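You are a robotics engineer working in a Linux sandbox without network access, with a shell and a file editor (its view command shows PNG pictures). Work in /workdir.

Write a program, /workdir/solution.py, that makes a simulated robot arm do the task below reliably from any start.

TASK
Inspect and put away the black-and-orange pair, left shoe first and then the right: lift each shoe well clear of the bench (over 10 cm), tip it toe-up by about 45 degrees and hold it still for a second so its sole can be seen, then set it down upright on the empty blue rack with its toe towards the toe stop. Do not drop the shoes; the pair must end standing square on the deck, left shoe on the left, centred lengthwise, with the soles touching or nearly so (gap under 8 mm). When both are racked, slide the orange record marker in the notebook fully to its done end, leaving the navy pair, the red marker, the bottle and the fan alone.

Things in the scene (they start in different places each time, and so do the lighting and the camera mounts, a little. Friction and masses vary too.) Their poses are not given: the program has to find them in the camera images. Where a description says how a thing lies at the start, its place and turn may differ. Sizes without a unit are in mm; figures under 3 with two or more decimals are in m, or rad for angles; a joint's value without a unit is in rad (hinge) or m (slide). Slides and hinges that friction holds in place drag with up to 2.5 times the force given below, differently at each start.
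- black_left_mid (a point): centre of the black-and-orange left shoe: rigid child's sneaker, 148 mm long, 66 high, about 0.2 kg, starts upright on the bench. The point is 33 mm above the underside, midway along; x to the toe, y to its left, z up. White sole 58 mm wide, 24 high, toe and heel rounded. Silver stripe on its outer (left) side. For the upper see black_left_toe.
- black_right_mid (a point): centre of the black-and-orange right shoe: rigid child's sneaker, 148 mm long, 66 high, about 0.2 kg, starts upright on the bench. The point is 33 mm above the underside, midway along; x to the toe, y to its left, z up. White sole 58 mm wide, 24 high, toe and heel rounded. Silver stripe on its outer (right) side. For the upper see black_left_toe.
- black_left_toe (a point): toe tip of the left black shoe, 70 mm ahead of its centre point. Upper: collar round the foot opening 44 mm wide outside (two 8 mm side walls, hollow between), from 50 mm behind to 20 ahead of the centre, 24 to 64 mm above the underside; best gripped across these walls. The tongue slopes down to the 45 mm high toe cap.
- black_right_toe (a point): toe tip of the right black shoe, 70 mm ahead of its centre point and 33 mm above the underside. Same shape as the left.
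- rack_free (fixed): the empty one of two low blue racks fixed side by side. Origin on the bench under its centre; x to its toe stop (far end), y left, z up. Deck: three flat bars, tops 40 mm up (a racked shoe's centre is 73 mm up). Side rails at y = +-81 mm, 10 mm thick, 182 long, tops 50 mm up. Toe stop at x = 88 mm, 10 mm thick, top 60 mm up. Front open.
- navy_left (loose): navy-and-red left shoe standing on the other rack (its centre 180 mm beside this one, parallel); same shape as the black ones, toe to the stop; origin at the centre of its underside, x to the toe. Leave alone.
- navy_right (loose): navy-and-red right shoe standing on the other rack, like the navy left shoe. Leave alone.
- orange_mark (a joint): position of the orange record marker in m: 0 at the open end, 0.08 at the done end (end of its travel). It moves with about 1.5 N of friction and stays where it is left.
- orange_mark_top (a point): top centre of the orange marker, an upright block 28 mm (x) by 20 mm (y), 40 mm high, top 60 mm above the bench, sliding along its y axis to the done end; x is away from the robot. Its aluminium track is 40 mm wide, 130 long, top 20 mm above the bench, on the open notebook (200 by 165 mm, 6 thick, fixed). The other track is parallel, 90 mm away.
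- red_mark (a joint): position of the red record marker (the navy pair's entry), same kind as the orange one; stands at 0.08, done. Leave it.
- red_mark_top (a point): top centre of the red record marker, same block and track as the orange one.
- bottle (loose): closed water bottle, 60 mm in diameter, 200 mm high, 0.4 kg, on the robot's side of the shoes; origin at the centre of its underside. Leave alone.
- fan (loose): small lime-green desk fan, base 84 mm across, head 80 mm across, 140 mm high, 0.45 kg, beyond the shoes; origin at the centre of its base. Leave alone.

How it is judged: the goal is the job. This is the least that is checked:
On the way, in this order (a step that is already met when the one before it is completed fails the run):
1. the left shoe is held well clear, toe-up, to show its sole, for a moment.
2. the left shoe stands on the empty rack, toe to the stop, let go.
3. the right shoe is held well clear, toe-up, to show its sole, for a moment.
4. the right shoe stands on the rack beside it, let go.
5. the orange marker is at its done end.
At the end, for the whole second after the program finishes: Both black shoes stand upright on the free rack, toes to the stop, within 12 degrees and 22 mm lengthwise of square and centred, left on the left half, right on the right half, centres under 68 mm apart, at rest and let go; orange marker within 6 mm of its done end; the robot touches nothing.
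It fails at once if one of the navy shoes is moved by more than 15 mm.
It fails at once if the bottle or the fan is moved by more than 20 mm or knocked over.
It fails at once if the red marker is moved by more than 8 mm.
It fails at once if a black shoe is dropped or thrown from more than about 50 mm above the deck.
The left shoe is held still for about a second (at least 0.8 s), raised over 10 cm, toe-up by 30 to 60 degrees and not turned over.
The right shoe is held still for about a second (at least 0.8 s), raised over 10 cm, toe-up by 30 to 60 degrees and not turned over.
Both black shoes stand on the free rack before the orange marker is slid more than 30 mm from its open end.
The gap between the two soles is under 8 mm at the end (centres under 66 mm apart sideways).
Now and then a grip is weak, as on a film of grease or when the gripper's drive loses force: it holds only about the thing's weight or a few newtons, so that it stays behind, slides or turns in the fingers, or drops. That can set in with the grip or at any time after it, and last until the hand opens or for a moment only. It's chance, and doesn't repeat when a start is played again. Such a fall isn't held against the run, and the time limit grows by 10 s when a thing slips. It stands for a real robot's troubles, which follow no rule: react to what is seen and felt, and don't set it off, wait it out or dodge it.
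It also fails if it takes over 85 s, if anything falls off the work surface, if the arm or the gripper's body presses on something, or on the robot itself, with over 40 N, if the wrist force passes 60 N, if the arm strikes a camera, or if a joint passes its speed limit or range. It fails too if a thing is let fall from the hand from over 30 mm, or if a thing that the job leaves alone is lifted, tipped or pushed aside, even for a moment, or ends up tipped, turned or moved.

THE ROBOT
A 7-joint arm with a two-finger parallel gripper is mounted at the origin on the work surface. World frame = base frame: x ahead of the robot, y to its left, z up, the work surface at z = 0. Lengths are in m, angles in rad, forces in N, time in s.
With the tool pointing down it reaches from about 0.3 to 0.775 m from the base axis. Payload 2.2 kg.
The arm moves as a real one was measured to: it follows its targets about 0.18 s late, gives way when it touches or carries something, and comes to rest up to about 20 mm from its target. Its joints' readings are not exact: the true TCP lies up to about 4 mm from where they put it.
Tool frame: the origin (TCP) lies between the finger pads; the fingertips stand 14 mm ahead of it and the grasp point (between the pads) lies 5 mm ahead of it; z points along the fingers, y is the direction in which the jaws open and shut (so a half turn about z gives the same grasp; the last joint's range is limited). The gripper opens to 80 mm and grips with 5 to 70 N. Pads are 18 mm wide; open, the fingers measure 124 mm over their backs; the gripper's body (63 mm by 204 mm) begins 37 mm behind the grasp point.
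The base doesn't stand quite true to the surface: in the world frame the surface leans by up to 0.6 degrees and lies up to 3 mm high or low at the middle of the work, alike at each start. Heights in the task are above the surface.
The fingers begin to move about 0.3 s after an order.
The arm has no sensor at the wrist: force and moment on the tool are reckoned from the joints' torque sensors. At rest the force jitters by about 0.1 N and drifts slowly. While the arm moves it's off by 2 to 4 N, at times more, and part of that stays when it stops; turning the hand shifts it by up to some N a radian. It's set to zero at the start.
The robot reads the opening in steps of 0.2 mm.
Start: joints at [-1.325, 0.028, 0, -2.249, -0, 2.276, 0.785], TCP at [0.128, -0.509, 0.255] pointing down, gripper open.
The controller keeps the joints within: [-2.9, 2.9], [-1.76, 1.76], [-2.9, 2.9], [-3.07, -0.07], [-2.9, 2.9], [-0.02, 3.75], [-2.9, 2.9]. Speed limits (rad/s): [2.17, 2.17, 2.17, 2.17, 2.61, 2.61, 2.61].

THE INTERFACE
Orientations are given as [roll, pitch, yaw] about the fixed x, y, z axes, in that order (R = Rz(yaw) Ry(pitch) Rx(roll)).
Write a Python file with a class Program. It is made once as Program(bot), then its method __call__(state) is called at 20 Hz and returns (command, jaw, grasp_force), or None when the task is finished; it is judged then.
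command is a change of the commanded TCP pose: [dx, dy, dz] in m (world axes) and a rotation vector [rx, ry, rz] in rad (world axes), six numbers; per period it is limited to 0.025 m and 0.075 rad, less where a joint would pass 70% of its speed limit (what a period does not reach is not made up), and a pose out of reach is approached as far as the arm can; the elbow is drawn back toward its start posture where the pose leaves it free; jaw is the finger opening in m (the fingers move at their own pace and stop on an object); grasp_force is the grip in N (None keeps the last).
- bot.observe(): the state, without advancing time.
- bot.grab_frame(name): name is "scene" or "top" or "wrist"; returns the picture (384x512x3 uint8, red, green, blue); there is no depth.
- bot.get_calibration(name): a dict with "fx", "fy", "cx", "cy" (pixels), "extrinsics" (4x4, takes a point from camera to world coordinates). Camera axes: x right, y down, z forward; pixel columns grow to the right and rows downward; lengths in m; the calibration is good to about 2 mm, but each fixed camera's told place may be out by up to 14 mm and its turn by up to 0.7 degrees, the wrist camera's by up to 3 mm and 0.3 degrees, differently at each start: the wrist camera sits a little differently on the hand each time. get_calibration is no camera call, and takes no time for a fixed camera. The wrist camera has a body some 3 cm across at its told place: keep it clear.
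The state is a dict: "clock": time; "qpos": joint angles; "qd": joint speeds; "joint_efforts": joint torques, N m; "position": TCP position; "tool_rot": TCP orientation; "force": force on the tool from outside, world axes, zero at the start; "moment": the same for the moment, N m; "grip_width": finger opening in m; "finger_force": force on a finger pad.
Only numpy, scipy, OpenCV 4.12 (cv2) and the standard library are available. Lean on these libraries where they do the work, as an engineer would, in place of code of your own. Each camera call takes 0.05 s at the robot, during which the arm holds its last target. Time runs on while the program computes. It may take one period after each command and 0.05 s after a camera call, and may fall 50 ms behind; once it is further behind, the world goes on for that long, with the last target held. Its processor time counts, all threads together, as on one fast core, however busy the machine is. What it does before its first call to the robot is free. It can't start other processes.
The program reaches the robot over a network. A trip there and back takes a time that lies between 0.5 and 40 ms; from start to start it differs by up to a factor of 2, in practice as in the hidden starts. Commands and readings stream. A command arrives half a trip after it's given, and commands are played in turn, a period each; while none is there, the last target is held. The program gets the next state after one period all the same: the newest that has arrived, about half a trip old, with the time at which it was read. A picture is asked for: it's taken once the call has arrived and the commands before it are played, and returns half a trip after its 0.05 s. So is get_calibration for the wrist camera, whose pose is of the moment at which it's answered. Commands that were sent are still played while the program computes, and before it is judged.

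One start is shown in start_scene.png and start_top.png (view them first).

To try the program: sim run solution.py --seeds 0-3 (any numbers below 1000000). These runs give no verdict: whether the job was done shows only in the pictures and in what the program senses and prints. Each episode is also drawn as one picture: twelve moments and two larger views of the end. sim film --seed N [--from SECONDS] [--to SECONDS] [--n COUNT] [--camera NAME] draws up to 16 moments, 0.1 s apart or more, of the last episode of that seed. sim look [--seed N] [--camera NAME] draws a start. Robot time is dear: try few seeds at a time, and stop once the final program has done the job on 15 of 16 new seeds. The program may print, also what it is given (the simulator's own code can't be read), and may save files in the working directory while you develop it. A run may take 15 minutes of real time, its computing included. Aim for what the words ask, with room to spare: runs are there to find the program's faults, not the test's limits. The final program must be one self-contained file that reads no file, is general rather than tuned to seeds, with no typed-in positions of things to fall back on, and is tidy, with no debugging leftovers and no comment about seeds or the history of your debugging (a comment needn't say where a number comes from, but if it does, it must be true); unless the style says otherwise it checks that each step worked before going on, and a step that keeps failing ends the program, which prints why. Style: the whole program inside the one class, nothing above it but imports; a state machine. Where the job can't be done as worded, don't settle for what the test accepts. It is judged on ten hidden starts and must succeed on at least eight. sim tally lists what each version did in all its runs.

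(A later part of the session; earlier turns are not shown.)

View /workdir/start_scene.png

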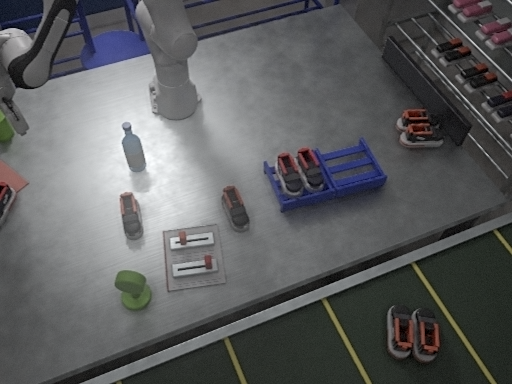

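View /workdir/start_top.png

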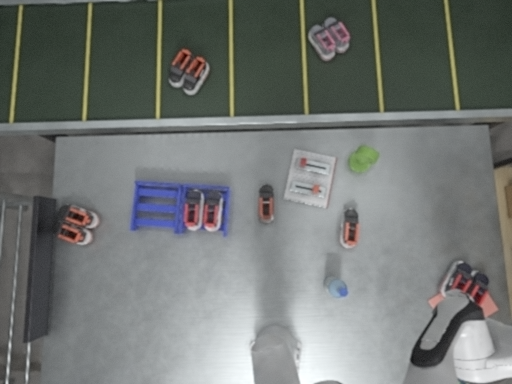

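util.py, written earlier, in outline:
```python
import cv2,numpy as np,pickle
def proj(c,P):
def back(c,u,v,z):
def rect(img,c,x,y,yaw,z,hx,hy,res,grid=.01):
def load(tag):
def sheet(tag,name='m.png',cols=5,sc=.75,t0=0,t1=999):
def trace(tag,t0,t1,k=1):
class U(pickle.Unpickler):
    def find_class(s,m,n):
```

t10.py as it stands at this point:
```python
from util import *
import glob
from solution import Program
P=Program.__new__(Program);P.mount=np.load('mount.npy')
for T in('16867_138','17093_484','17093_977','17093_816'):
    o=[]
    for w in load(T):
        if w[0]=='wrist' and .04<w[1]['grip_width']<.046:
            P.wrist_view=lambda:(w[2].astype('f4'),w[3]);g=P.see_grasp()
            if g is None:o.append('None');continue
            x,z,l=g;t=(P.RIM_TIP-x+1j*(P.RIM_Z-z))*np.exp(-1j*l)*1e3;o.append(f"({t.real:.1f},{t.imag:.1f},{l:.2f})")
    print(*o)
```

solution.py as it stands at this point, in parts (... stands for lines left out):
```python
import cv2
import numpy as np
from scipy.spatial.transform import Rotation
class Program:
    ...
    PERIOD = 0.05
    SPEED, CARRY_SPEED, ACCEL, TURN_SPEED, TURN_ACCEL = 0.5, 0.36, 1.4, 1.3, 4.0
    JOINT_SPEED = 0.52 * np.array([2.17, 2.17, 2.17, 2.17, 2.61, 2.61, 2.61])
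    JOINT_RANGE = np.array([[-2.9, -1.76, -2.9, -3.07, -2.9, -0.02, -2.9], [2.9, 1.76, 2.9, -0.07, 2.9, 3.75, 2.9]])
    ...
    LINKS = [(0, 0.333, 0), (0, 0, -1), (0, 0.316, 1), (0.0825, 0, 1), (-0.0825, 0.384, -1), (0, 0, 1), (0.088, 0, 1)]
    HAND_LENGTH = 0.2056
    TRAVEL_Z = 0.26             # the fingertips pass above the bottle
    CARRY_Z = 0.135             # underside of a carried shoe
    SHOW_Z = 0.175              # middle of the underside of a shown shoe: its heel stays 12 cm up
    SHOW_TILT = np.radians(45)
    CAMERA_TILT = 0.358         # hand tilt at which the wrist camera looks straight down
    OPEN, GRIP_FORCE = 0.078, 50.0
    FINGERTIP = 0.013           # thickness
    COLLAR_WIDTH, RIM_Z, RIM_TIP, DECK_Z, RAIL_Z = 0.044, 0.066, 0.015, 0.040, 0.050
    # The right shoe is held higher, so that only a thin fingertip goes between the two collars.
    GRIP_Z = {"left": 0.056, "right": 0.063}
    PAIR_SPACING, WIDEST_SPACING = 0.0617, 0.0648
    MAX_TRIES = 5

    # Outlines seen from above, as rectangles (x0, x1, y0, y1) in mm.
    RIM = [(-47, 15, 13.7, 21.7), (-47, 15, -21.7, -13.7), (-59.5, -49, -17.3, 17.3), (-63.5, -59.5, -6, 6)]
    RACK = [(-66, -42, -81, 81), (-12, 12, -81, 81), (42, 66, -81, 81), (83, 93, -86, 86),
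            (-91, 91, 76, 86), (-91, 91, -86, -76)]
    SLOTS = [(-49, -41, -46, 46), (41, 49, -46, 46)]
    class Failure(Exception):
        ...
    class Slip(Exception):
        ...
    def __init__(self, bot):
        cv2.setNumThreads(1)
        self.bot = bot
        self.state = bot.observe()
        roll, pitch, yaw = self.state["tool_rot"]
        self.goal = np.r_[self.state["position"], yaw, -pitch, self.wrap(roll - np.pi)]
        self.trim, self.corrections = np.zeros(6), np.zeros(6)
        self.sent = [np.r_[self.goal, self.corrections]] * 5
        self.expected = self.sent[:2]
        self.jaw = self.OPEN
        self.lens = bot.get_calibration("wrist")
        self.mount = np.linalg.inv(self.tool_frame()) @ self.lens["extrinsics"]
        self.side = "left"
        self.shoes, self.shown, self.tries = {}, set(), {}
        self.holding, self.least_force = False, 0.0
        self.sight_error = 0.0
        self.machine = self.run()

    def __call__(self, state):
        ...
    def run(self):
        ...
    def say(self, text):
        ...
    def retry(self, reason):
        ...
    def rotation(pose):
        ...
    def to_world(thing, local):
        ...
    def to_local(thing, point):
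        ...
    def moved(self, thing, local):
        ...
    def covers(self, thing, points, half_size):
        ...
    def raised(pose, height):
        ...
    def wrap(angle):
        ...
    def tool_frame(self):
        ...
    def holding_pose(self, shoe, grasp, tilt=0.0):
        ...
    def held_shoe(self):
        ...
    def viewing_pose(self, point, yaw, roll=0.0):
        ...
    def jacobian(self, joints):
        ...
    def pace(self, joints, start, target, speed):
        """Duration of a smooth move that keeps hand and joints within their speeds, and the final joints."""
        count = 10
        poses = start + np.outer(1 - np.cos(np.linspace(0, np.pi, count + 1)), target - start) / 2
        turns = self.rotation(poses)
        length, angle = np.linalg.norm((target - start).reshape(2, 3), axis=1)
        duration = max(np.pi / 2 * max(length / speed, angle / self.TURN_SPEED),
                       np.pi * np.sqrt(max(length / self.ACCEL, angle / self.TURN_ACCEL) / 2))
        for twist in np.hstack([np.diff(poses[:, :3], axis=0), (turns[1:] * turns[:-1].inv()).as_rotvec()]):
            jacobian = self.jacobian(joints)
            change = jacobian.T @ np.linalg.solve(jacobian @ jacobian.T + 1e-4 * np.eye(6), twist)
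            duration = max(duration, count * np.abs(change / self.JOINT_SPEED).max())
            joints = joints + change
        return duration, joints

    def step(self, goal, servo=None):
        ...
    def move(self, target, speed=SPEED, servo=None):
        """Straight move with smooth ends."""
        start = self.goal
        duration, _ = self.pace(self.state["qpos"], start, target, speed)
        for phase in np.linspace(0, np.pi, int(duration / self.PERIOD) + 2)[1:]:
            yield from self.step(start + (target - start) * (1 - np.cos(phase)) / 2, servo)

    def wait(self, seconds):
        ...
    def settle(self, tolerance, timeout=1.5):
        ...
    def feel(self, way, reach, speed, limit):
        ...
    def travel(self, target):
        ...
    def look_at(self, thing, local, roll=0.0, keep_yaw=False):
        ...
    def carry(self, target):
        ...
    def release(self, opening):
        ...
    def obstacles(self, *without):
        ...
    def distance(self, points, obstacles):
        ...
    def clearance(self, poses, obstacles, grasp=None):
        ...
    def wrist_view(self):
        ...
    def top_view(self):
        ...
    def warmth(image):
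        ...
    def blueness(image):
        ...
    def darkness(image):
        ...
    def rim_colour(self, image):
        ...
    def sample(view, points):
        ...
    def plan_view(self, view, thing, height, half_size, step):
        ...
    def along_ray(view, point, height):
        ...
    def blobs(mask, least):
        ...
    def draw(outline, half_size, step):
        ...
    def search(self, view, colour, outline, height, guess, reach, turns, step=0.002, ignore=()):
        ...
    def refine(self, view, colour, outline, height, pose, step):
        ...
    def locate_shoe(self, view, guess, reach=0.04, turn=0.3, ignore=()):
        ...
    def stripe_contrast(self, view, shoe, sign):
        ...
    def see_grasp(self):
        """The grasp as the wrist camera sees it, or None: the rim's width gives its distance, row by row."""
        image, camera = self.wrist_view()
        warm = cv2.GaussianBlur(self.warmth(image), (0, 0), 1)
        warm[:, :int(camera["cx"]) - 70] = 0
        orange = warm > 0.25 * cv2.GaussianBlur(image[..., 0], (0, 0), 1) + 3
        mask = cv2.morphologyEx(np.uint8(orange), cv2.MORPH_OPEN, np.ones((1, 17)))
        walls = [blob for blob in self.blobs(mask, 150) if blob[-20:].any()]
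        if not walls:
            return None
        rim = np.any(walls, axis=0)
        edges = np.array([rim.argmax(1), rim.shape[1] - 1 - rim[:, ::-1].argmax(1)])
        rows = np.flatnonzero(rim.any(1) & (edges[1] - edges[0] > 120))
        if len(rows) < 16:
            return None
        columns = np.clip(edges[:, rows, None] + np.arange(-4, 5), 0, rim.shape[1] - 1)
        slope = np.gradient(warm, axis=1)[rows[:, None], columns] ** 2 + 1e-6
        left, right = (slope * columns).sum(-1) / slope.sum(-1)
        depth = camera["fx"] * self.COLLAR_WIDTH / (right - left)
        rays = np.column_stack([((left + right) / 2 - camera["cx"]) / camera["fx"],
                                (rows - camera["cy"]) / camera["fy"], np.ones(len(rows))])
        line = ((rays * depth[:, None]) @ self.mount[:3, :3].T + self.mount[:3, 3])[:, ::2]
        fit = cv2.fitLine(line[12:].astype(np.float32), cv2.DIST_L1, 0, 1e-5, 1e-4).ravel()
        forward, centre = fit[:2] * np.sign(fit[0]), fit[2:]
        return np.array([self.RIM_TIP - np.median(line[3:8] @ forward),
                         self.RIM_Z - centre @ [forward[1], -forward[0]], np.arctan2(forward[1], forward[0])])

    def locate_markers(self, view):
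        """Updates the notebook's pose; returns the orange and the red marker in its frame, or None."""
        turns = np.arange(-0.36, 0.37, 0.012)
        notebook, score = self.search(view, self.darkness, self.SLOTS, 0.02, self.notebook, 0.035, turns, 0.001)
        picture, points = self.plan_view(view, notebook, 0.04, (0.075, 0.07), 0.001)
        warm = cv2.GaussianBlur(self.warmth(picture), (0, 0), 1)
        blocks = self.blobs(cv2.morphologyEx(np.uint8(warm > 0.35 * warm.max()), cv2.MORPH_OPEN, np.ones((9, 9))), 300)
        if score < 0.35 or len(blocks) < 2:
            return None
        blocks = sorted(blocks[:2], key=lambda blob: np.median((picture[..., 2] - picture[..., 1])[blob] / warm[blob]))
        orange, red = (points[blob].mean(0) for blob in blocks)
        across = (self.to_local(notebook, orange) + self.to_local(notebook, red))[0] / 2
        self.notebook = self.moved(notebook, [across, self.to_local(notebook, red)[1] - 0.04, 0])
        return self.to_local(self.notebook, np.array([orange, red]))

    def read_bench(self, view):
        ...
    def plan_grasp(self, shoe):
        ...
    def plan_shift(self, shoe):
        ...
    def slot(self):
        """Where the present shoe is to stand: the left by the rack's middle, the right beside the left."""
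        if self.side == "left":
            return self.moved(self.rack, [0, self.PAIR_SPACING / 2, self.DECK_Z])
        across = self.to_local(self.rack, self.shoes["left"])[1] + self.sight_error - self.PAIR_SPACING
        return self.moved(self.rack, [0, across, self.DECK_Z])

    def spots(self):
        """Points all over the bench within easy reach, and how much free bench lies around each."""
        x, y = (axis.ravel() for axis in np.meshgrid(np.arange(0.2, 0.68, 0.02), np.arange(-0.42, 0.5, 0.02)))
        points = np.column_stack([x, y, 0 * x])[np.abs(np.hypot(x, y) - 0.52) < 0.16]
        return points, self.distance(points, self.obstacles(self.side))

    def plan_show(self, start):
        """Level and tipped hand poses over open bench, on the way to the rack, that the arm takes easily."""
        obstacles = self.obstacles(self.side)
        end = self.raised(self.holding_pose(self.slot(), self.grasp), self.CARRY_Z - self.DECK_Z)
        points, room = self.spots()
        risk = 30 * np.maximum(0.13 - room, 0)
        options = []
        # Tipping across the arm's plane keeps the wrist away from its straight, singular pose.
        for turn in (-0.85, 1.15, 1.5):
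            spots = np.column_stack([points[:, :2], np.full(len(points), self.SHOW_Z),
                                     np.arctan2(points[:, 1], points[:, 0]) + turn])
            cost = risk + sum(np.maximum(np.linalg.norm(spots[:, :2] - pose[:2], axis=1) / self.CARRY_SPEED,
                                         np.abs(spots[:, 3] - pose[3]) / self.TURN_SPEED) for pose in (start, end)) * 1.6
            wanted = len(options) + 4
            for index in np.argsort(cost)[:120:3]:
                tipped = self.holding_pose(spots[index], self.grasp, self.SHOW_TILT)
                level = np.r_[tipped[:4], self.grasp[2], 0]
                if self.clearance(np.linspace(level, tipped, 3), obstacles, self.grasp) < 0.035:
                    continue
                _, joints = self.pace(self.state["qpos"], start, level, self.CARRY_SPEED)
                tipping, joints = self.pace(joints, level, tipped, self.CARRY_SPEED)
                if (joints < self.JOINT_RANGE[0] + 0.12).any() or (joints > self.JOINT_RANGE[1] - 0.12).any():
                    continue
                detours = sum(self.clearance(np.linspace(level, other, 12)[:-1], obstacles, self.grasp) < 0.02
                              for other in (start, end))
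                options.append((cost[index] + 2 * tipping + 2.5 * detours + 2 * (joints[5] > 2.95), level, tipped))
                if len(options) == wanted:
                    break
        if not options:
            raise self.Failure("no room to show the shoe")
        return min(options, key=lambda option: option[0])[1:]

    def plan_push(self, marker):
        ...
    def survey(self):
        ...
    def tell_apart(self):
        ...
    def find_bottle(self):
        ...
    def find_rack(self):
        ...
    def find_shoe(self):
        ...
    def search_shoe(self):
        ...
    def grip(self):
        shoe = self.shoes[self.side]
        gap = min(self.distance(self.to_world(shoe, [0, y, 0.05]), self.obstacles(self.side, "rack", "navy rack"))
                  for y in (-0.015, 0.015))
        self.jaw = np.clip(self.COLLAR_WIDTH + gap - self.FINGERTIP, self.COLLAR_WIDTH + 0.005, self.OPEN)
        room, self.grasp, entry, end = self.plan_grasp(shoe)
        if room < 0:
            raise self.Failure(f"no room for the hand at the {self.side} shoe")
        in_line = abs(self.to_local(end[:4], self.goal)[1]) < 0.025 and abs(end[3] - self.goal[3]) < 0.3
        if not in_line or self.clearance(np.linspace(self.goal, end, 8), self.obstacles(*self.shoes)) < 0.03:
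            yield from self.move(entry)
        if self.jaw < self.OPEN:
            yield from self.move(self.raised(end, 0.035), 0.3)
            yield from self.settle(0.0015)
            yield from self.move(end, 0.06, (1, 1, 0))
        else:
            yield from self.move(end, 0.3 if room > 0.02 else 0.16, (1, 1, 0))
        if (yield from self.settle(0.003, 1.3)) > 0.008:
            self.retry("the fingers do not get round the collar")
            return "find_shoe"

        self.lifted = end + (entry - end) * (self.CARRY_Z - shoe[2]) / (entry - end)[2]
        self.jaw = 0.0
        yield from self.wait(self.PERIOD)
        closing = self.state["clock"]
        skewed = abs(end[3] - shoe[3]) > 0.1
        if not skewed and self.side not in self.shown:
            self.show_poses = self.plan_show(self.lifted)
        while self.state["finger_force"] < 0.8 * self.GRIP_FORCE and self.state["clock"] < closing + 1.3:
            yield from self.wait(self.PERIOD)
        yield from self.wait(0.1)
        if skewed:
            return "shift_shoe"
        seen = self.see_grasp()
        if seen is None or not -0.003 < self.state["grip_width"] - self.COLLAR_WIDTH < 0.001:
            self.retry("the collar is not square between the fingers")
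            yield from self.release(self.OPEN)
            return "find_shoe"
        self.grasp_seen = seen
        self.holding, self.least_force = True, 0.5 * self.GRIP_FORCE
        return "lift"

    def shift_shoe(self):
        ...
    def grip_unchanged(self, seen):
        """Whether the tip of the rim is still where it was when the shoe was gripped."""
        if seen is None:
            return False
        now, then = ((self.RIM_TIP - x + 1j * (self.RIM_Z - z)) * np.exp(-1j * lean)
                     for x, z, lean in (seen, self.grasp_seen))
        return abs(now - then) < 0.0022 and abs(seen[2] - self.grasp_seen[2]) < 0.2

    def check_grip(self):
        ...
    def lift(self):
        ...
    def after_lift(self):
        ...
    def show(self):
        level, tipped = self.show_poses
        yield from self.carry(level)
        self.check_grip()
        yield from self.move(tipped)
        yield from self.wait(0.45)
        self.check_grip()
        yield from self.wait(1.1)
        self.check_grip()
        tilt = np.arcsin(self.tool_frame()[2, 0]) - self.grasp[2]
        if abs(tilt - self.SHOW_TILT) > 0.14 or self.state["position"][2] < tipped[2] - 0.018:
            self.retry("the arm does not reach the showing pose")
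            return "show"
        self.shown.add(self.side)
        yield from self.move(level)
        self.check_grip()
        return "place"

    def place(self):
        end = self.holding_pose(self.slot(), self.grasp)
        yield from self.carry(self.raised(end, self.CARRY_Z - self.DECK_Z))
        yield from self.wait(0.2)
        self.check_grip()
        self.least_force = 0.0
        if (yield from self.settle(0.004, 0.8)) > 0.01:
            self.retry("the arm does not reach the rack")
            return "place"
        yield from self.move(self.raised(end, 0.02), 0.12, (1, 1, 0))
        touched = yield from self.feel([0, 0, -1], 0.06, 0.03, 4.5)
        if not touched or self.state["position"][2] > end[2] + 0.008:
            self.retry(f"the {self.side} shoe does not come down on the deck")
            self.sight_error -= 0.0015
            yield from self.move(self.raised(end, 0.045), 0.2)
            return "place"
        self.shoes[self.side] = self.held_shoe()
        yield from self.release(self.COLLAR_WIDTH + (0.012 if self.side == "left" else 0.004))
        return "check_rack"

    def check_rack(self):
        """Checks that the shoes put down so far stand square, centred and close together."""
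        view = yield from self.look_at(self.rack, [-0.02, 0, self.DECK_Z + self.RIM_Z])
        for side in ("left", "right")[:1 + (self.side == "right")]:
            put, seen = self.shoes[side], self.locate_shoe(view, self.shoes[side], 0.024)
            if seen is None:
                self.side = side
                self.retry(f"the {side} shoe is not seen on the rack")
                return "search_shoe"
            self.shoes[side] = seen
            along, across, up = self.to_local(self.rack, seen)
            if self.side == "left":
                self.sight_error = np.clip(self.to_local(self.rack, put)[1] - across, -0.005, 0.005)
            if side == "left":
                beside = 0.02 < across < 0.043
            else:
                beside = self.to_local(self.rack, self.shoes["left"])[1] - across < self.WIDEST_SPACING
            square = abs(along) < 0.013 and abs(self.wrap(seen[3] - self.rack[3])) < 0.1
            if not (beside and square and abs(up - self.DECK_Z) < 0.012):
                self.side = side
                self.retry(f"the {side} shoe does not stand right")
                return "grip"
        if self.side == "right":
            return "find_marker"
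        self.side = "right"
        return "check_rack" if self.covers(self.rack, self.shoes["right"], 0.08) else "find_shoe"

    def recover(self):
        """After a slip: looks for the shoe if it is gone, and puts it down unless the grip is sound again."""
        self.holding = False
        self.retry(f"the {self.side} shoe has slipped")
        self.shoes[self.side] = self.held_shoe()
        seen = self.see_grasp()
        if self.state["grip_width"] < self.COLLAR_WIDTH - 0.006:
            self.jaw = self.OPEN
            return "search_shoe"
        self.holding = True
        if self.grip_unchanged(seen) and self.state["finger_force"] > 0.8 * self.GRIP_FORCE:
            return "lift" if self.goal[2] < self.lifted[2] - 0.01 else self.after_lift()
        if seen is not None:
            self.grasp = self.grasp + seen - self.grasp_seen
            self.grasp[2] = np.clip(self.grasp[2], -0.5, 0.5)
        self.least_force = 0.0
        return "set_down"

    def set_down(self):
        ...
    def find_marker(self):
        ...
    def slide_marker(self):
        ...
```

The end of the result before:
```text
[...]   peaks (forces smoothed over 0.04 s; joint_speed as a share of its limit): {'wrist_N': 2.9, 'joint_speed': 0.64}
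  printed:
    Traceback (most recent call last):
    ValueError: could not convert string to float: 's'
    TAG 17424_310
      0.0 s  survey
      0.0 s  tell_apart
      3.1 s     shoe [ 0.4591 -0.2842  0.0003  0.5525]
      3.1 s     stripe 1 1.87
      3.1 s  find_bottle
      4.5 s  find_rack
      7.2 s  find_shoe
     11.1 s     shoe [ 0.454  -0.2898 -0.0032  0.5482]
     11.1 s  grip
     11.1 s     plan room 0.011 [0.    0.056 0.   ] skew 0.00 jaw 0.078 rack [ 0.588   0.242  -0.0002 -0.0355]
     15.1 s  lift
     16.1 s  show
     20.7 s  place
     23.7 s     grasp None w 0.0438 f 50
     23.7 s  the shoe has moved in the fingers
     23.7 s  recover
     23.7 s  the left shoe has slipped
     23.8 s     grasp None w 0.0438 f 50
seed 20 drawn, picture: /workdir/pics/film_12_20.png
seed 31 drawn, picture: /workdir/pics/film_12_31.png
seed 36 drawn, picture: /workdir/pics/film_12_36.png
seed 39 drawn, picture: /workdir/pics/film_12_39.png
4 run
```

```bash
cd /workdir; cat > t11.py <<'E'
from util import *
import sys
from solution import Program as P
o=[]
for T,t in eval(sys.argv[1]):
    w=min((r for r in load(T) if r[0]=='wrist'),key=lambda r:abs(r[1]['clock']-t));im=w[2];f=im.astype('f4')
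    x=cv2.GaussianBlur(P.warmth(f),(0,0),1);m=cv2.morphologyEx(np.uint8(x>.25*cv2.GaussianBlur(f[...,0],(0,0),1)+3),2,np.ones((1,17)))
    im=np.uint8(255*(im[:,:,::-1]/255)**.7);im[cv2.morphologyEx(np.uint8(m),4,np.ones((2,2)))>0]=(0,255,0);o.append(cv2.resize(im[230:,150:],None,fx=2,fy=2))
if len(o)%2:o.append(o[0]*0)
cv2.imwrite('m.png',np.vstack([np.hstack(o[i:i+2]) for i in range(0,len(o),2)]))
E
python3 t11.py "[('17424_310',15.1),('17424_310',23.7),('17093_816',57.1),('17093_816',58.1),('17093_816',58.5),('17093_816',49.6)]"; python3 -c "
from util import *
trace('17424_443',44.6,54,4)"
```

View /workdir/m.png

```text
44.65 [ 0.3484 -0.1085  0.2139] [ 3.9  3.8 -6.9] [ -0.1 -11.6  -1.6] w43.6 f49.9
44.85 [ 0.3491 -0.1058  0.2138] [ 1.2  0.5 -7.3] [  0.3 -11.7  -1. ] w43.6 f49.9
45.05 [ 0.3505 -0.1005  0.2136] [-0.4 -5.4 -7.4] [ -0.3 -11.5  -0.8] w43.6 f49.9
45.25 [ 0.3527 -0.0925  0.2133] [ -2.2 -12.1  -7.5] [ -0.6 -12.1   0.3] w43.6 f49.9
45.45 [ 0.3555 -0.0821  0.2129] [ -2.9 -15.9  -7.8] [ -1.  -13.3  -0.3] w43.6 f49.9
45.65 [ 0.3589 -0.0693  0.2125] [ -3.5 -19.1  -7.9] [ -0.3 -13.3  -1.9] w43.6 f49.9
45.85 [ 0.363  -0.0543  0.2119] [ -4.5 -22.6  -7.8] [  1.2 -13.2  -2.6] w43.6 f49.9
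46.05 [ 0.3676 -0.0372  0.2113] [ -5.2 -25.5  -7.6] [  0.3 -11.3  -2.7] w43.6 f49.9
46.25 [ 0.3727 -0.0183  0.2106] [ -5.7 -27.5  -7.3] [ -2.2 -11.1  -3.6] w43.6 f49.9
46.45 [0.3782 0.0022 0.2099] [ -6.5 -29.2  -6.4] [ -2.4 -12.9  -2.2] w43.6 f49.9
46.65 [0.3841 0.024  0.2091] [ -7.7 -30.8  -4.8] [ -3.4 -11.   -1.6] w43.6 f49.9
46.85 [0.3903 0.047  0.2082] [ -9.8 -32.4  -2.6] [ -3.8 -11.6  -2.6] w43.6 f49.9
47.05 [0.3968 0.0708 0.2074] [-13.2 -34.2  -1.2] [ -2.6 -11.8  -1.2] w43.6 f49.9
47.25 [0.4033 0.0951 0.2065] [-17.4 -35.7  -2.3] [ -2.7 -12.2  -1.6] w43.6 f49.9
47.45 [0.41   0.1197 0.2056] [-18.7 -36.   -2.2] [ -4.5 -11.8  -0.9] w43.6 f49.9
47.65 [0.4166 0.1443 0.2047] [-18.6 -36.6  -1.9] [ -5.  -10.8   0.8] w43.6 f49.9
47.85 [0.4231 0.1686 0.2038] [-18.4 -36.9  -1.9] [-2.7 -8.9 -2.6] w43.6 f49.9
48.05 [0.4295 0.1922 0.2029] [-18.2 -36.7  -2. ] [ -5.  -10.6  -1.5] w43.6 f49.9
48.25 [0.4357 0.2149 0.2021] [-17.9 -36.1  -2.1] [ -6.2 -10.4  -2.4] w43.6 f49.9
48.45 [0.4415 0.2364 0.2013] [-17.2 -34.8  -2.2] [ -5.8 -10.9  -2.2] w43.6 f49.9
48.65 [0.4469 0.2566 0.2006] [-16.6 -31.7  -2.6] [-5.6 -9.  -2.6] w43.6 f49.9
48.85 [0.4519 0.275  0.1999] [-16.1 -27.7  -3.2] [-6.2 -7.3 -2.6] w43.6 f49.9
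49.05 [0.4564 0.2916 0.1993] [-15.4 -25.4  -3.9] [-5.5 -9.2 -2.4] w43.6 f49.9
49.25 [0.4603 0.306  0.1988] [-14.4 -23.   -4.2] [-5.  -7.8 -2.2] w43.6 f49.9
49.45 [0.4636 0.3183 0.1984] [-13.4 -20.3  -4.6] [-3.4 -6.4 -3.1] w43.6 f49.9
49.65 [0.4662 0.3281 0.198 ] [-12.3 -17.3  -5.1] [-3.3 -5.6 -2.5] w43.6 f49.9
49.85 [0.4682 0.3354 0.1977] [-11.1 -14.2  -5.7] [-3.3 -4.5 -1.8] w43.6 f49.9
50.05 [0.4694 0.34   0.1976] [ -9.8 -10.9  -6.1] [-4.8 -3.7 -2.3] w43.6 f49.9
50.25 [0.47   0.3421 0.1975] [-8.3 -7.6 -6.6] [-4.4 -4.3 -3.2] w43.6 f49.9
50.45 [0.47   0.3421 0.1975] [-6.8 -5.1 -7. ] [-5.1 -3.9 -2.4] w43.6 f49.9
50.72 [0.47   0.3421 0.1975] [-5.8 -5.1 -7.2] [-5.5 -4.  -2.6] w43.6 f49.9
50.92 [0.47   0.3421 0.1975] [-3.8 -4.  -4.8] [-5.1 -4.5 -3.7] w43.6 f49.9
51.12 [0.47   0.3421 0.1975] [-1.4 -1.6 -1.4] [-4.9 -5.2 -3.2] w43.6 f49.9
51.32 [0.47   0.3421 0.1975] [-0.3 -1.2 -1.2] [-5.  -5.2 -2.5] w43.6 f49.9
51.52 [0.47   0.3421 0.1934] [ 0.6 -1.1  3. ] [-4.9 -4.7 -2.3] w43.6 f49.9
51.72 [0.47   0.3421 0.177 ] [ 0.3 -0.8 18.2] [-4.7 -4.5 -0.8] w43.6 f49.9
51.92 [0.47   0.3421 0.1541] [-1.3 -1.7 30.3] [-4.3 -4.8 -0.5] w43.6 f49.9
52.12 [0.47   0.3421 0.1335] [-0.3  0.2 30. ] [-5.8 -3.6 -1.1] w43.6 f49.9
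52.32 [0.47   0.3421 0.123 ] [ 0.4  1.2 16.3] [-4.3 -5.3 -0.5] w43.6 f49.9
52.52 [0.47   0.3421 0.118 ] [0.2 1.3 5.8] [-4.6 -4.9 -0.5] w43.6 f49.9
52.72 [0.47   0.3421 0.112 ] [0.8 1.7 7.7] [-5.  -5.1 -0.8] w43.6 f49.9
52.92 [0.47   0.3421 0.106 ] [ 1.4  1.7 10. ] [-4.8 -4.1 -0.2] w43.6 f49.9
53.12 [0.47   0.3421 0.1   ] [1.5 1.3 9.8] [-4.2 -3.6 -1. ] w43.6 f49.9
53.32 [0.47   0.3421 0.094 ] [1.3 0.8 9.5] [-4.1 -3.3 -1.2] w43.6 f49.9
53.52 [0.47   0.3421 0.088 ] [ 2.4  1.5 14.4] [-6.  -3.5  2.3] w43.6 f49.9
53.72 [0.47   0.3421 0.0969] [2.8 1.8 5.4] [-6.8 -3.8  4.8] w43.6 f49.9
53.92 [0.47   0.3421 0.1023] [2.8 1.9 0.1] [-5.2 -2.6  0.4] w43.6 f49.9
```

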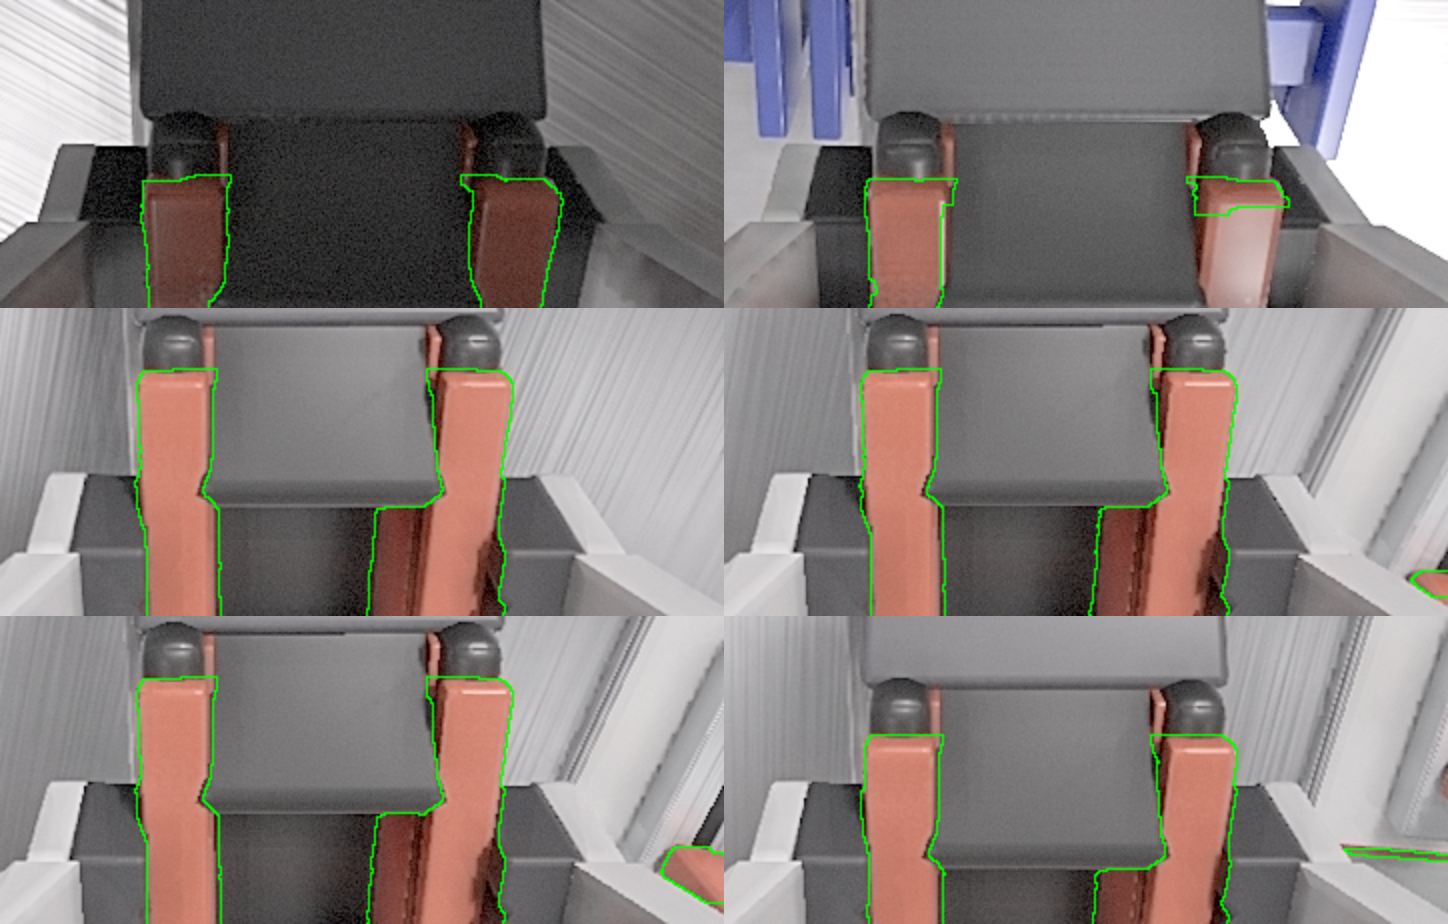

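```bash
cd /workdir; python3 - <<'E'
exec(open('ed.py').read())
between("        orange = warm > 0.25","    def locate_markers",'''        orange = warm > np.minimum(0.2 * cv2.GaussianBlur(image[..., 0], (0, 0), 1) + 4, 19)
        mask = cv2.morphologyEx(np.uint8(orange), cv2.MORPH_OPEN, np.ones((1, 19)))
        mask = cv2.morphologyEx(mask, cv2.MORPH_CLOSE, np.ones((25, 1)))
        walls = [blob for blob in self.blobs(mask, 150) if blob[-60:].any() and not blob[:, -1].any()]
        if not walls:
            return None
        rim = np.any(walls, axis=0)
        edges = np.array([rim.argmax(1), rim.shape[1] - 1 - rim[:, ::-1].argmax(1)])
        rows = np.flatnonzero(rim.any(1) & (edges[1] - edges[0] > 120))
        if len(rows) < 16:
            return None
        inward = np.array([1, -1])[:, None, None]
        columns = np.clip(edges[:, rows, None] + inward * np.arange(-3, 13), 0, rim.shape[1] - 1)
        slope = np.maximum(inward * np.gradient(warm, axis=1)[rows[:, None], columns], 0) ** 4 + 1e-6
        left, right = (slope * columns).sum(-1) / slope.sum(-1)
        depth = camera["fx"] * self.COLLAR_WIDTH / (right - left)
        rays = np.column_stack([((left + right) / 2 - camera["cx"]) / camera["fx"],
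                                (rows - camera["cy"]) / camera["fy"], np.ones(len(rows))])
        line = ((rays * depth[:, None]) @ self.mount[:3, :3].T + self.mount[:3, 3])[:, ::2]
        forward = cv2.fitLine(line[10:].astype(np.float32), cv2.DIST_L1, 0, 1e-5, 1e-4).ravel()[:2]
        forward *= np.sign(forward[0])
        tip = np.median(line[8:16], axis=0)
        return np.array([self.RIM_TIP - tip @ forward, self.RIM_Z - tip @ [forward[1], -forward[0]],
                         np.arctan2(forward[1], forward[0])])

''')
between('''        """Duration of a smooth move''','''    def step(''','''        """Times at evenly spaced phases of a smooth move within hand and joint speeds, and the final joints."""
        count = 12
        poses = start + np.outer(1 - np.cos(np.linspace(0, np.pi, count + 1)), target - start) / 2
        turns = self.rotation(poses)
        length, angle = np.linalg.norm((target - start).reshape(2, 3), axis=1)
        duration = max(np.pi / 2 * max(length / speed, angle / self.TURN_SPEED),
                       np.pi * np.sqrt(max(length / self.ACCEL, angle / self.TURN_ACCEL) / 2), self.PERIOD)
        spans = []
        for twist in np.hstack([np.diff(poses[:, :3], axis=0), (turns[1:] * turns[:-1].inv()).as_rotvec()]):
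            jacobian = self.jacobian(joints)
            change = jacobian.T @ np.linalg.solve(jacobian @ jacobian.T + 1e-4 * np.eye(6), twist)
            spans.append(max(duration / count, np.abs(change / self.JOINT_SPEED).max()))
            joints = joints + change
        spans = np.maximum(spans, np.convolve(spans, [0.35, 0.3, 0.35], "same"))
        return np.r_[0, np.cumsum(spans)], joints

''')
rep('''        duration, _ = self.pace(self.state["qpos"], start, target, speed)
        for phase in np.linspace(0, np.pi, int(duration / self.PERIOD) + 2)[1:]:
''','''        times, _ = self.pace(self.state["qpos"], start, target, speed)
        ticks = np.linspace(0, times[-1], int(times[-1] / self.PERIOD) + 2)[1:]
        for phase in np.interp(ticks, times, np.linspace(0, np.pi, len(times))):
''')
rep("2 * tipping +","2 * tipping[-1] +")
rep('''        self.shoes[self.side] = self.held_shoe()
        seen = self.see_grasp()
''','''        self.shoes[self.side] = self.held_shoe()
        yield from self.wait(self.PERIOD)
        seen = self.see_grasp()
''')
save()
E
sed -i "s/for T in(.*):/for T in('16138_431','16867_138','17093_484','17093_977','17093_816','17424_788','17424_137','17424_443','17424_310'):/" t10.py; python3 t10.py; python3 -c "
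from util import *
for r in [r for r in load('17424_443') if r[0]=='st' and 44<r[1]['clock']<50][::8]: print(r[1]['qpos'].round(2),r[1]['qd'].round(2))"
```

```text
(19.7,12.3,-0.01) (19.6,12.4,0.00) (20.0,12.3,-0.01) (20.0,12.3,-0.01) (19.6,12.4,-0.02) (19.8,12.3,-0.01) (26.7,13.5,0.01) (26.6,13.6,0.01) (26.8,13.3,-0.00) (26.8,13.3,-0.00) (26.4,13.4,-0.00) (26.2,13.4,-0.01)
(19.9,8.3,-0.02) (19.9,8.4,-0.02) (19.9,8.3,-0.02) (20.0,8.1,-0.01) (20.0,8.1,-0.01) (19.9,8.3,-0.02) (20.0,8.5,-0.02)
(26.6,13.6,-0.01) (26.6,13.6,-0.01) (26.5,13.5,-0.01) (26.7,13.4,-0.01) (26.7,13.4,-0.01) (26.6,13.4,-0.01) (26.6,13.6,-0.02) (20.6,1.4,-0.05) (20.4,1.4,-0.05) (20.2,1.2,-0.06) (20.7,1.4,-0.06) (20.7,1.4,-0.06) (20.4,1.2,-0.06) (20.5,1.2,-0.04)
(8.4,7.4,-0.00) (6.0,8.9,0.04) (6.0,8.9,0.03) (5.7,8.9,-0.00) (6.0,9.0,0.01) (6.0,8.9,0.03) (5.6,8.9,0.04) (5.9,8.9,0.00) (22.6,4.5,-0.01) (22.6,4.4,-0.01) (22.5,4.4,-0.01) (22.7,4.2,0.00) (22.7,4.3,0.00) (22.5,4.4,-0.01) (22.9,4.5,-0.02)
(20.5,16.4,-0.29) (21.2,15.4,-0.28) (20.6,15.1,-0.27) (21.6,14.2,-0.25) (21.6,14.2,-0.25) (15.3,9.7,-0.06) (15.1,9.5,-0.05) (15.1,9.5,-0.05) (15.8,9.6,-0.04) (15.8,9.6,-0.04) (15.4,9.5,-0.04) (15.3,9.4,-0.05) (20.1,2.6,-0.05) (20.1,2.6,-0.05) (19.7,1.3,-0.03) (26.6,-0.3,-0.03) (26.7,-0.3,-0.02) (26.6,-0.4,-0.02) (26.9,-0.4,-0.01) (26.6,-0.4,-0.00) (26.6,-0.4,-0.02) (26.5,-0.2,-0.02)
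(20.9,9.0,-0.03) (20.9,9.0,-0.03) (20.9,8.9,-0.03) (21.0,8.8,-0.02) (21.0,8.8,-0.02) (20.9,9.0,-0.03) (21.2,9.0,-0.03) (18.0,3.6,-0.06) (18.0,3.6,-0.06) (18.0,3.5,-0.07) (18.0,3.5,-0.07) (18.0,3.5,-0.06) (18.1,3.7,-0.07) (18.0,3.5,-0.06)
(34.2,10.5,0.01) (34.2,10.6,0.01) (34.3,10.6,0.01) (34.3,10.3,0.02) (34.3,10.3,0.02) (34.4,10.5,0.01) (34.2,10.5,0.01) (19.8,3.3,-0.05) (19.7,3.2,-0.05) (19.9,3.1,-0.05) (19.8,2.9,-0.06) (19.8,2.9,-0.06) (20.0,3.1,-0.06) (19.9,3.1,-0.05)
(20.9,9.6,-0.03) (20.8,9.4,-0.03) (20.3,9.5,-0.01) (21.0,9.4,-0.03) (21.0,9.4,-0.03) (20.5,9.4,-0.03) (20.8,9.4,-0.03) (16.2,0.5,0.06) (16.1,0.3,0.05) (16.1,0.4,0.04) (16.6,0.2,0.07) (16.6,0.2,0.07) (16.2,0.5,0.06) (16.1,-0.1,0.07)
(20.0,11.7,0.00) (20.0,11.7,-0.01) (19.8,11.7,-0.01) (20.1,11.5,-0.02) (20.1,11.5,-0.02) (19.7,11.6,-0.01) (19.7,11.7,0.01) (19.7,11.7,0.01)
[-0.41 -0.12 -0.21 -2.63  0.78  2.01 -1.69] [ 0.   -0.22  0.39 -0.09 -0.53  0.76  0.58]
[-0.41 -0.27 -0.01 -2.72  0.45  2.31 -1.31] [ 0.   -0.32  0.46 -0.24 -0.85  0.51  0.99]
[-0.41 -0.32  0.07 -2.77  0.3   2.39 -1.14] [-0.01 -0.    0.   -0.01 -0.01  0.01  0.03]
[-0.41 -0.32  0.07 -2.77  0.3   2.39 -1.11] [ 0.08 -0.    0.01 -0.01  0.    0.04  0.18]
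[-0.37 -0.32  0.09 -2.78  0.3   2.42 -1.  ] [ 0.11 -0.01  0.06 -0.03 -0.    0.07  0.32]
[-0.32 -0.32  0.12 -2.79  0.31  2.45 -0.85] [ 0.14  0.    0.12 -0.02  0.08  0.1   0.42]
[-0.26 -0.32  0.18 -2.8   0.34  2.49 -0.66] [ 0.15  0.    0.16 -0.01  0.06  0.11  0.53]
[-0.19 -0.32  0.24 -2.8   0.36  2.54 -0.43] [ 0.16 -0.    0.18 -0.    0.01  0.13  0.65]
[-0.13 -0.3   0.32 -2.79  0.36  2.6  -0.15] [ 0.15  0.11  0.18  0.07 -0.    0.14  0.7 ]
[-0.08 -0.24  0.38 -2.74  0.31  2.65  0.16] [ 0.1   0.19  0.15  0.16 -0.25  0.09  0.85]
[-0.05 -0.15  0.44 -2.67  0.17  2.67  0.51] [ 0.11  0.22  0.09  0.21 -0.38  0.03  0.89]
[ 0.01 -0.06  0.45 -2.58  0.01  2.67  0.85] [ 0.16  0.24  0.    0.24 -0.39  0.    0.82]
[ 0.09  0.03  0.43 -2.48 -0.12  2.67  1.15] [ 0.25  0.22 -0.12  0.25 -0.27 -0.07  0.64]
[ 0.2   0.11  0.38 -2.38 -0.2   2.63  1.37] [ 0.26  0.17 -0.15  0.23 -0.14 -0.1   0.44]
[ 0.29  0.17  0.32 -2.3  -0.23  2.59  1.5 ] [ 0.22  0.12 -0.15  0.18 -0.05 -0.08  0.26]
```

```bash
cd /workdir; python3 - <<'E'
exec(open('ed.py').read())
rep("PAIR_SPACING, WIDEST_SPACING = 0.0617,","PAIR_SPACING, WIDEST_SPACING = 0.062,")
rep("        self.sight_error = 0.0\n","        self.aim = np.array([-0.003, 0, 0])     # offset in the rack's frame: a little clear of the toe stop\n")
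between('''        if self.side == "left":
            return self.moved(self.rack, [0, self.PAIR''',"    def spots",'''        if self.side == "left":
            return self.moved(self.rack, [self.aim[0], self.PAIR_SPACING / 2, self.DECK_Z])
        across = self.to_local(self.rack, self.shoes["left"])[1] - self.PAIR_SPACING
        return self.moved(self.rack, self.aim + [0, across, self.DECK_Z])

''')
rep("self.aim = np.array([-0.003, 0, 0])     # offset in the rack's frame: a little clear of the toe stop","self.aim = np.array([-0.003, 0, 0])     # offset of the slots in the rack's frame")
rep("self.sight_error -= 0.0015","self.aim -= [0.002, 0.0015, 0]")
rep("self.sight_error = np.clip(","self.aim[1] = np.clip(")
rep("> end[2] + 0.008:","> end[2] + 0.012:")
rep("abs(now - then) < 0.0022","abs(now - then) < 0.003")
rep('''    def plan_show(self, start):
        """Level and tipped hand poses over open bench, on the way to the rack, that the arm takes easily."""''',
'''    def show_poses(self, spot):
        """The hand's poses before and after tipping the held shoe at a spot."""
        tipped = self.holding_pose(spot, self.grasp, self.SHOW_TILT)
        return np.r_[tipped[:4], self.grasp[2], 0], tipped

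    def plan_show(self, start):
        """A spot over open bench, on the way to the rack, where the arm can easily tip the shoe."""''')
rep('''                tipped = self.holding_pose(spots[index], self.grasp, self.SHOW_TILT)
                level = np.r_[tipped[:4], self.grasp[2], 0]
''','''                level, tipped = self.show_poses(spots[index])
''')
rep("2 * (joints[5] > 2.95), level, tipped))","2 * (joints[5] > 2.95), spots[index]))")
rep('''            raise self.Failure("no room to show the shoe")
        return min(options, key=lambda option: option[0])[1:]''','''            raise self.Failure("no room to show the shoe")
        return min(options, key=lambda option: option[0])[1]''')
rep("self.show_poses = self.plan_show","self.show_spot = self.plan_show")
rep("level, tipped = self.show_poses\n","level, tipped = self.show_poses(self.show_spot)\n")
rep('''        self.grasp_seen = seen
''','''        self.grasp_seen = seen
        self.grasp = np.r_[seen[:2], seen[2] if abs(seen[2] - self.grasp[2]) > 0.13 else self.grasp[2]]
''')
save()
E
cat solution.py wrap.txt > dev.py
cat > go.sh <<'E'
cat solution.py wrap.txt > dev.py; sim run dev.py --seeds $1 > last.log 2>&1; cat last.log >> all.log
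grep -v "grasp \[.*w 0.043. f 50" last.log | grep -vE " s  (survey|tell_apart|find_bottle|find_rack|find_shoe|check_rack|slide_marker|lift)$|printed:|   shoe \[[^i]*$" | sed 's/ rack \[[^]]*\]$//; s/(forces smoothed.*limit)//; s/shoe \[.*in rack/in rack/'
E
bash go.sh 100-105
```

```text
seed 100: ran (56.31 s, 0.43 s of it while the program computed)
  peaks : {'wrist_N': 13.41, 'joint_speed': 0.55}
    TAG 17623_916
      2.6 s     stripe 1 2.01
      8.5 s  grip
      8.5 s     plan room 0.027 [-0.008  0.056  0.   ] skew 0.00 jaw 0.078
     13.4 s  show
     18.2 s  place
     24.3 s     release at [-0.0011  0.0322  0.0401] err [ 2.0298  0.9842 -0.0846]
     26.8 s     in rack [0.0019 0.0325 0.0405] -0.003
     28.6 s  grip
     28.6 s     plan room 0.027 [-0.005  0.063 -0.16 ] skew 0.00 jaw 0.078
     33.4 s  show
     38.8 s  place
     43.8 s     release at [-0.0024 -0.0288  0.0469] err [ 0.666   0.8895 -0.0552]
     46.5 s     in rack [0.0018 0.0337 0.0405] -0.003
     46.5 s     in rack [-0.0084 -0.026   0.0394] -0.015
     46.5 s  find_marker
     48.0 s     markers [ 0.0467 -0.0256 -0.0467  0.04  ]
     48.0 s     push (0.035, array([ 0.6517, -0.0775,  0.052 , -0.1033,  0.    ,  0.    ]))
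     52.8 s  find_marker
     55.0 s     markers [ 0.0469  0.0406 -0.0469  0.04  ]
     55.0 s  job done
seed 101: ran (63.03 s, 0.34 s of it while the program computed)
  peaks : {'wrist_N': 9.08, 'joint_speed': 0.58}
    TAG 17624_185
      2.4 s     stripe 1 2.43
      7.9 s  grip
      7.9 s     plan room 0.069 [-0.008  0.056  0.   ] skew 0.00 jaw 0.078
     12.2 s  show
     18.2 s  place
     23.3 s     release at [-0.0015  0.0325  0.0389] err [ 1.5503  1.5411 -0.0102]
     25.8 s     in rack [0.0018 0.0328 0.0393] 0.010
     27.7 s  grip
     27.7 s     plan room 0.072 [-0.008  0.063  0.   ] skew 0.00 jaw 0.078
     31.1 s     grasp [-0.0041  0.065  -0.0667] w 0.0438 f 28
     31.1 s  the grip has lost force
     31.1 s  recover
     31.1 s  the right shoe has slipped
     31.2 s     grasp [-0.0041  0.0645 -0.0414] w 0.0440 f 4
     31.2 s  set_down
     31.6 s  the shoe has left the fingers
     31.6 s  recover
     31.6 s  the right shoe has slipped
     31.8 s     grasp None w 0.0145 f 0
     31.8 s  search_shoe
     33.5 s  grip
     33.5 s     plan room 0.073 [-0.008  0.063  0.   ] skew 0.00 jaw 0.078
     37.8 s  show
     43.3 s  place
     48.8 s     release at [-0.0027 -0.0288  0.0372] err [ 0.304   0.6359 -0.0511]
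     51.2 s     in rack [0.0021 0.0333 0.039 ] 0.006
     51.2 s     in rack [ 0.0003 -0.0284  0.0389] -0.001
     51.2 s  find_marker
     53.6 s     markers [ 0.0466 -0.0344 -0.0466  0.04  ]
     53.6 s     push (0.033, array([ 0.7049, -0.1697,  0.052 ,  1.3716,  0.    ,  0.    ]))
     59.5 s  find_marker
     61.6 s     markers [ 0.0466  0.0393 -0.0466  0.04  ]
     61.6 s  job done
seed 102: ran (72.59 s, 0.49 s of it while the program computed)
  peaks : {'wrist_N': 9.68, 'joint_speed': 0.59}
    TAG 17624_441
      2.7 s     stripe 1 2.70
      8.9 s  grip
      8.9 s     plan room 0.040 [-0.008  0.056  0.   ] skew 0.00 jaw 0.078
     13.2 s  show
     15.8 s  the shoe has moved in the fingers
     15.8 s  recover
     15.8 s  the left shoe has slipped
     15.9 s  set_down
     19.8 s     release at [-0.03   -0.6969 -0.0016] err [ 0.2245 -0.2028  0.5115]
     22.8 s  grip
     22.8 s     plan room 0.020 [-0.008  0.056  0.   ] skew 0.00 jaw 0.078
     27.6 s  show
     32.1 s  place
     38.7 s     release at [-0.0024  0.0317  0.0381] err [ 0.6198  0.6169 -0.1748]
     41.2 s     in rack [0.0018 0.0326 0.0376] 0.002
     43.2 s  grip
     43.2 s     plan room 0.082 [-0.008  0.063  0.   ] skew 0.00 jaw 0.078
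     47.5 s  show
     53.8 s  place
     59.8 s     release at [-0.0026 -0.0299  0.0411] err [0.393  0.4551 0.0443]
     62.2 s     in rack [0.002  0.0326 0.0373] 0.000
     62.2 s     in rack [ 0.0013 -0.029   0.0375] 0.000
     62.2 s  find_marker
     64.3 s     markers [-0.0464 -0.0377  0.0464  0.04  ]
     64.3 s     push (0.035, array([ 0.624 , -0.0935,  0.052 , -0.1283,  0.    ,  0.    ]))
     69.1 s  find_marker
     71.2 s     markers [-0.0466  0.0396  0.0466  0.04  ]
     71.2 s  job done
seed 103: ran (60.7 s, 0.18 s of it while the program computed)
  peaks : {'wrist_N': 8.91, 'joint_speed': 0.57}
    TAG 17624_322
      2.1 s     stripe 1 0.99
      3.5 s     stripe 1 1.94
     10.4 s  grip
     10.4 s     plan room 0.030 [-0.008  0.056  0.   ] skew 0.00 jaw 0.078
     14.7 s  show
     20.2 s  place
     25.6 s     release at [-0.0015  0.0325  0.0398] err [1.4408 1.5639 0.3708]
     28.1 s     in rack [0.0027 0.0331 0.0399] 0.008
     30.7 s  grip
     30.7 s     plan room 0.019 [-0.008  0.063  0.   ] skew 0.00 jaw 0.078
     36.3 s  show
     41.6 s  place
     47.7 s     release at [-0.0016 -0.029   0.0388] err [ 1.3304  0.5231 -0.005 ]
     50.2 s     in rack [0.0027 0.033  0.04  ] 0.008
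     50.2 s     in rack [ 0.0005 -0.0298  0.0389] 0.003
     50.2 s  find_marker
     52.2 s     markers [ 0.0467 -0.0377 -0.0467  0.04  ]
     52.2 s     push (0.035, array([ 0.6421, -0.0898,  0.052 ,  0.085 ,  0.    ,  0.    ]))
     57.2 s  find_marker
     59.4 s     markers [ 0.0467  0.0414 -0.0467  0.04  ]
     59.4 s  job done
seed 104: ran (55.28 s, 0.37 s of it while the program computed)
  peaks : {'wrist_N': 8.08, 'joint_speed': 0.56}
    TAG 17720_428
      2.8 s     stripe 1 1.76
      7.9 s  grip
      7.9 s     plan room 0.064 [-0.008  0.056  0.   ] skew 0.00 jaw 0.078
     12.2 s  show
     16.9 s  place
     22.9 s     release at [-0.0017  0.0324  0.0398] err [ 1.4023  1.3034 -0.1969]
     25.4 s     in rack [0.0015 0.0333 0.0398] -0.005
     27.1 s  grip
     27.1 s     plan room 0.047 [-0.008  0.063  0.   ] skew 0.00 jaw 0.078
     31.3 s  show
     37.7 s  place
     43.2 s     release at [-0.0024 -0.0295  0.0384] err [ 0.5668  0.0541 -0.046 ]
     45.6 s     in rack [0.0014 0.0334 0.0395] -0.004
     45.6 s     in rack [-0.0005 -0.0285  0.0392] 0.002
     45.6 s  find_marker
     47.1 s     markers [ 0.0468 -0.0342 -0.0468  0.04  ]
     47.1 s     push (0.035, array([ 0.6589, -0.0152,  0.052 ,  0.1176,  0.    ,  0.    ]))
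     51.8 s  find_marker
     54.0 s     markers [ 0.0469  0.0395 -0.0469  0.04  ]
     54.0 s  job done
seed 105: ran (70.43 s, 0.3 s of it while the program computed)
  peaks : {'wrist_N': 10.5, 'joint_speed': 0.64}
    TAG 17728_471
      2.2 s     stripe 1 1.01
      3.9 s     stripe 1 2.01
     10.8 s  grip
     10.8 s     plan room 0.049 [-0.008  0.056  0.   ] skew 0.00 jaw 0.078
     15.1 s     grasp None w 0.0438 f 50
     15.1 s  the shoe has moved in the fingers
     15.1 s  recover
     15.1 s  the left shoe has slipped
     15.2 s     grasp None w 0.0438 f 50
     15.2 s  set_down
     17.8 s     release at [-0.1662 -0.4595 -0.004 ] err [ 2.2057 -1.2309  0.1093]
     20.3 s  grip
     20.3 s     plan room 0.078 [-0.008  0.056  0.   ] skew 0.00 jaw 0.078
     24.5 s  show
     29.7 s  place
     35.4 s     release at [-0.0021  0.0317  0.0387] err [0.9188 0.6313 0.0592]
     37.9 s     in rack [0.0003 0.0305 0.0386] 0.011
     40.4 s  grip
     40.4 s     plan room 0.036 [-0.005  0.063 -0.16 ] skew 0.00 jaw 0.078
     44.7 s  show
     50.9 s  place
     56.4 s     release at [-0.0029 -0.0303  0.0371] err [ 0.0673  0.0213 -0.0663]
     59.0 s     in rack [0.0005 0.0307 0.0389] 0.010
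     59.0 s     in rack [-0.0014 -0.0309  0.0384] -0.010
     59.0 s  find_marker
     60.9 s     markers [ 0.0472 -0.03   -0.0472  0.04  ]
     60.9 s     push (np.float64(0.0170518480068438), array([ 0.6904, -0.1838,  0.052 ,  1.3848, -0.25  ,  0.    ]))
     66.8 s  find_marker
     69.1 s     markers [ 0.0467  0.0399 -0.0467  0.04  ]
     69.1 s  job done
seed 100 drawn, picture: /workdir/pics/film_18_100.png
seed 101 drawn, picture: /workdir/pics/film_18_101.png
seed 102 drawn, picture: /workdir/pics/film_18_102.png
seed 103 drawn, picture: /workdir/pics/film_18_103.png
seed 104 drawn, picture: /workdir/pics/film_18_104.png
seed 105 drawn, picture: /workdir/pics/film_18_105.png
6 run
```

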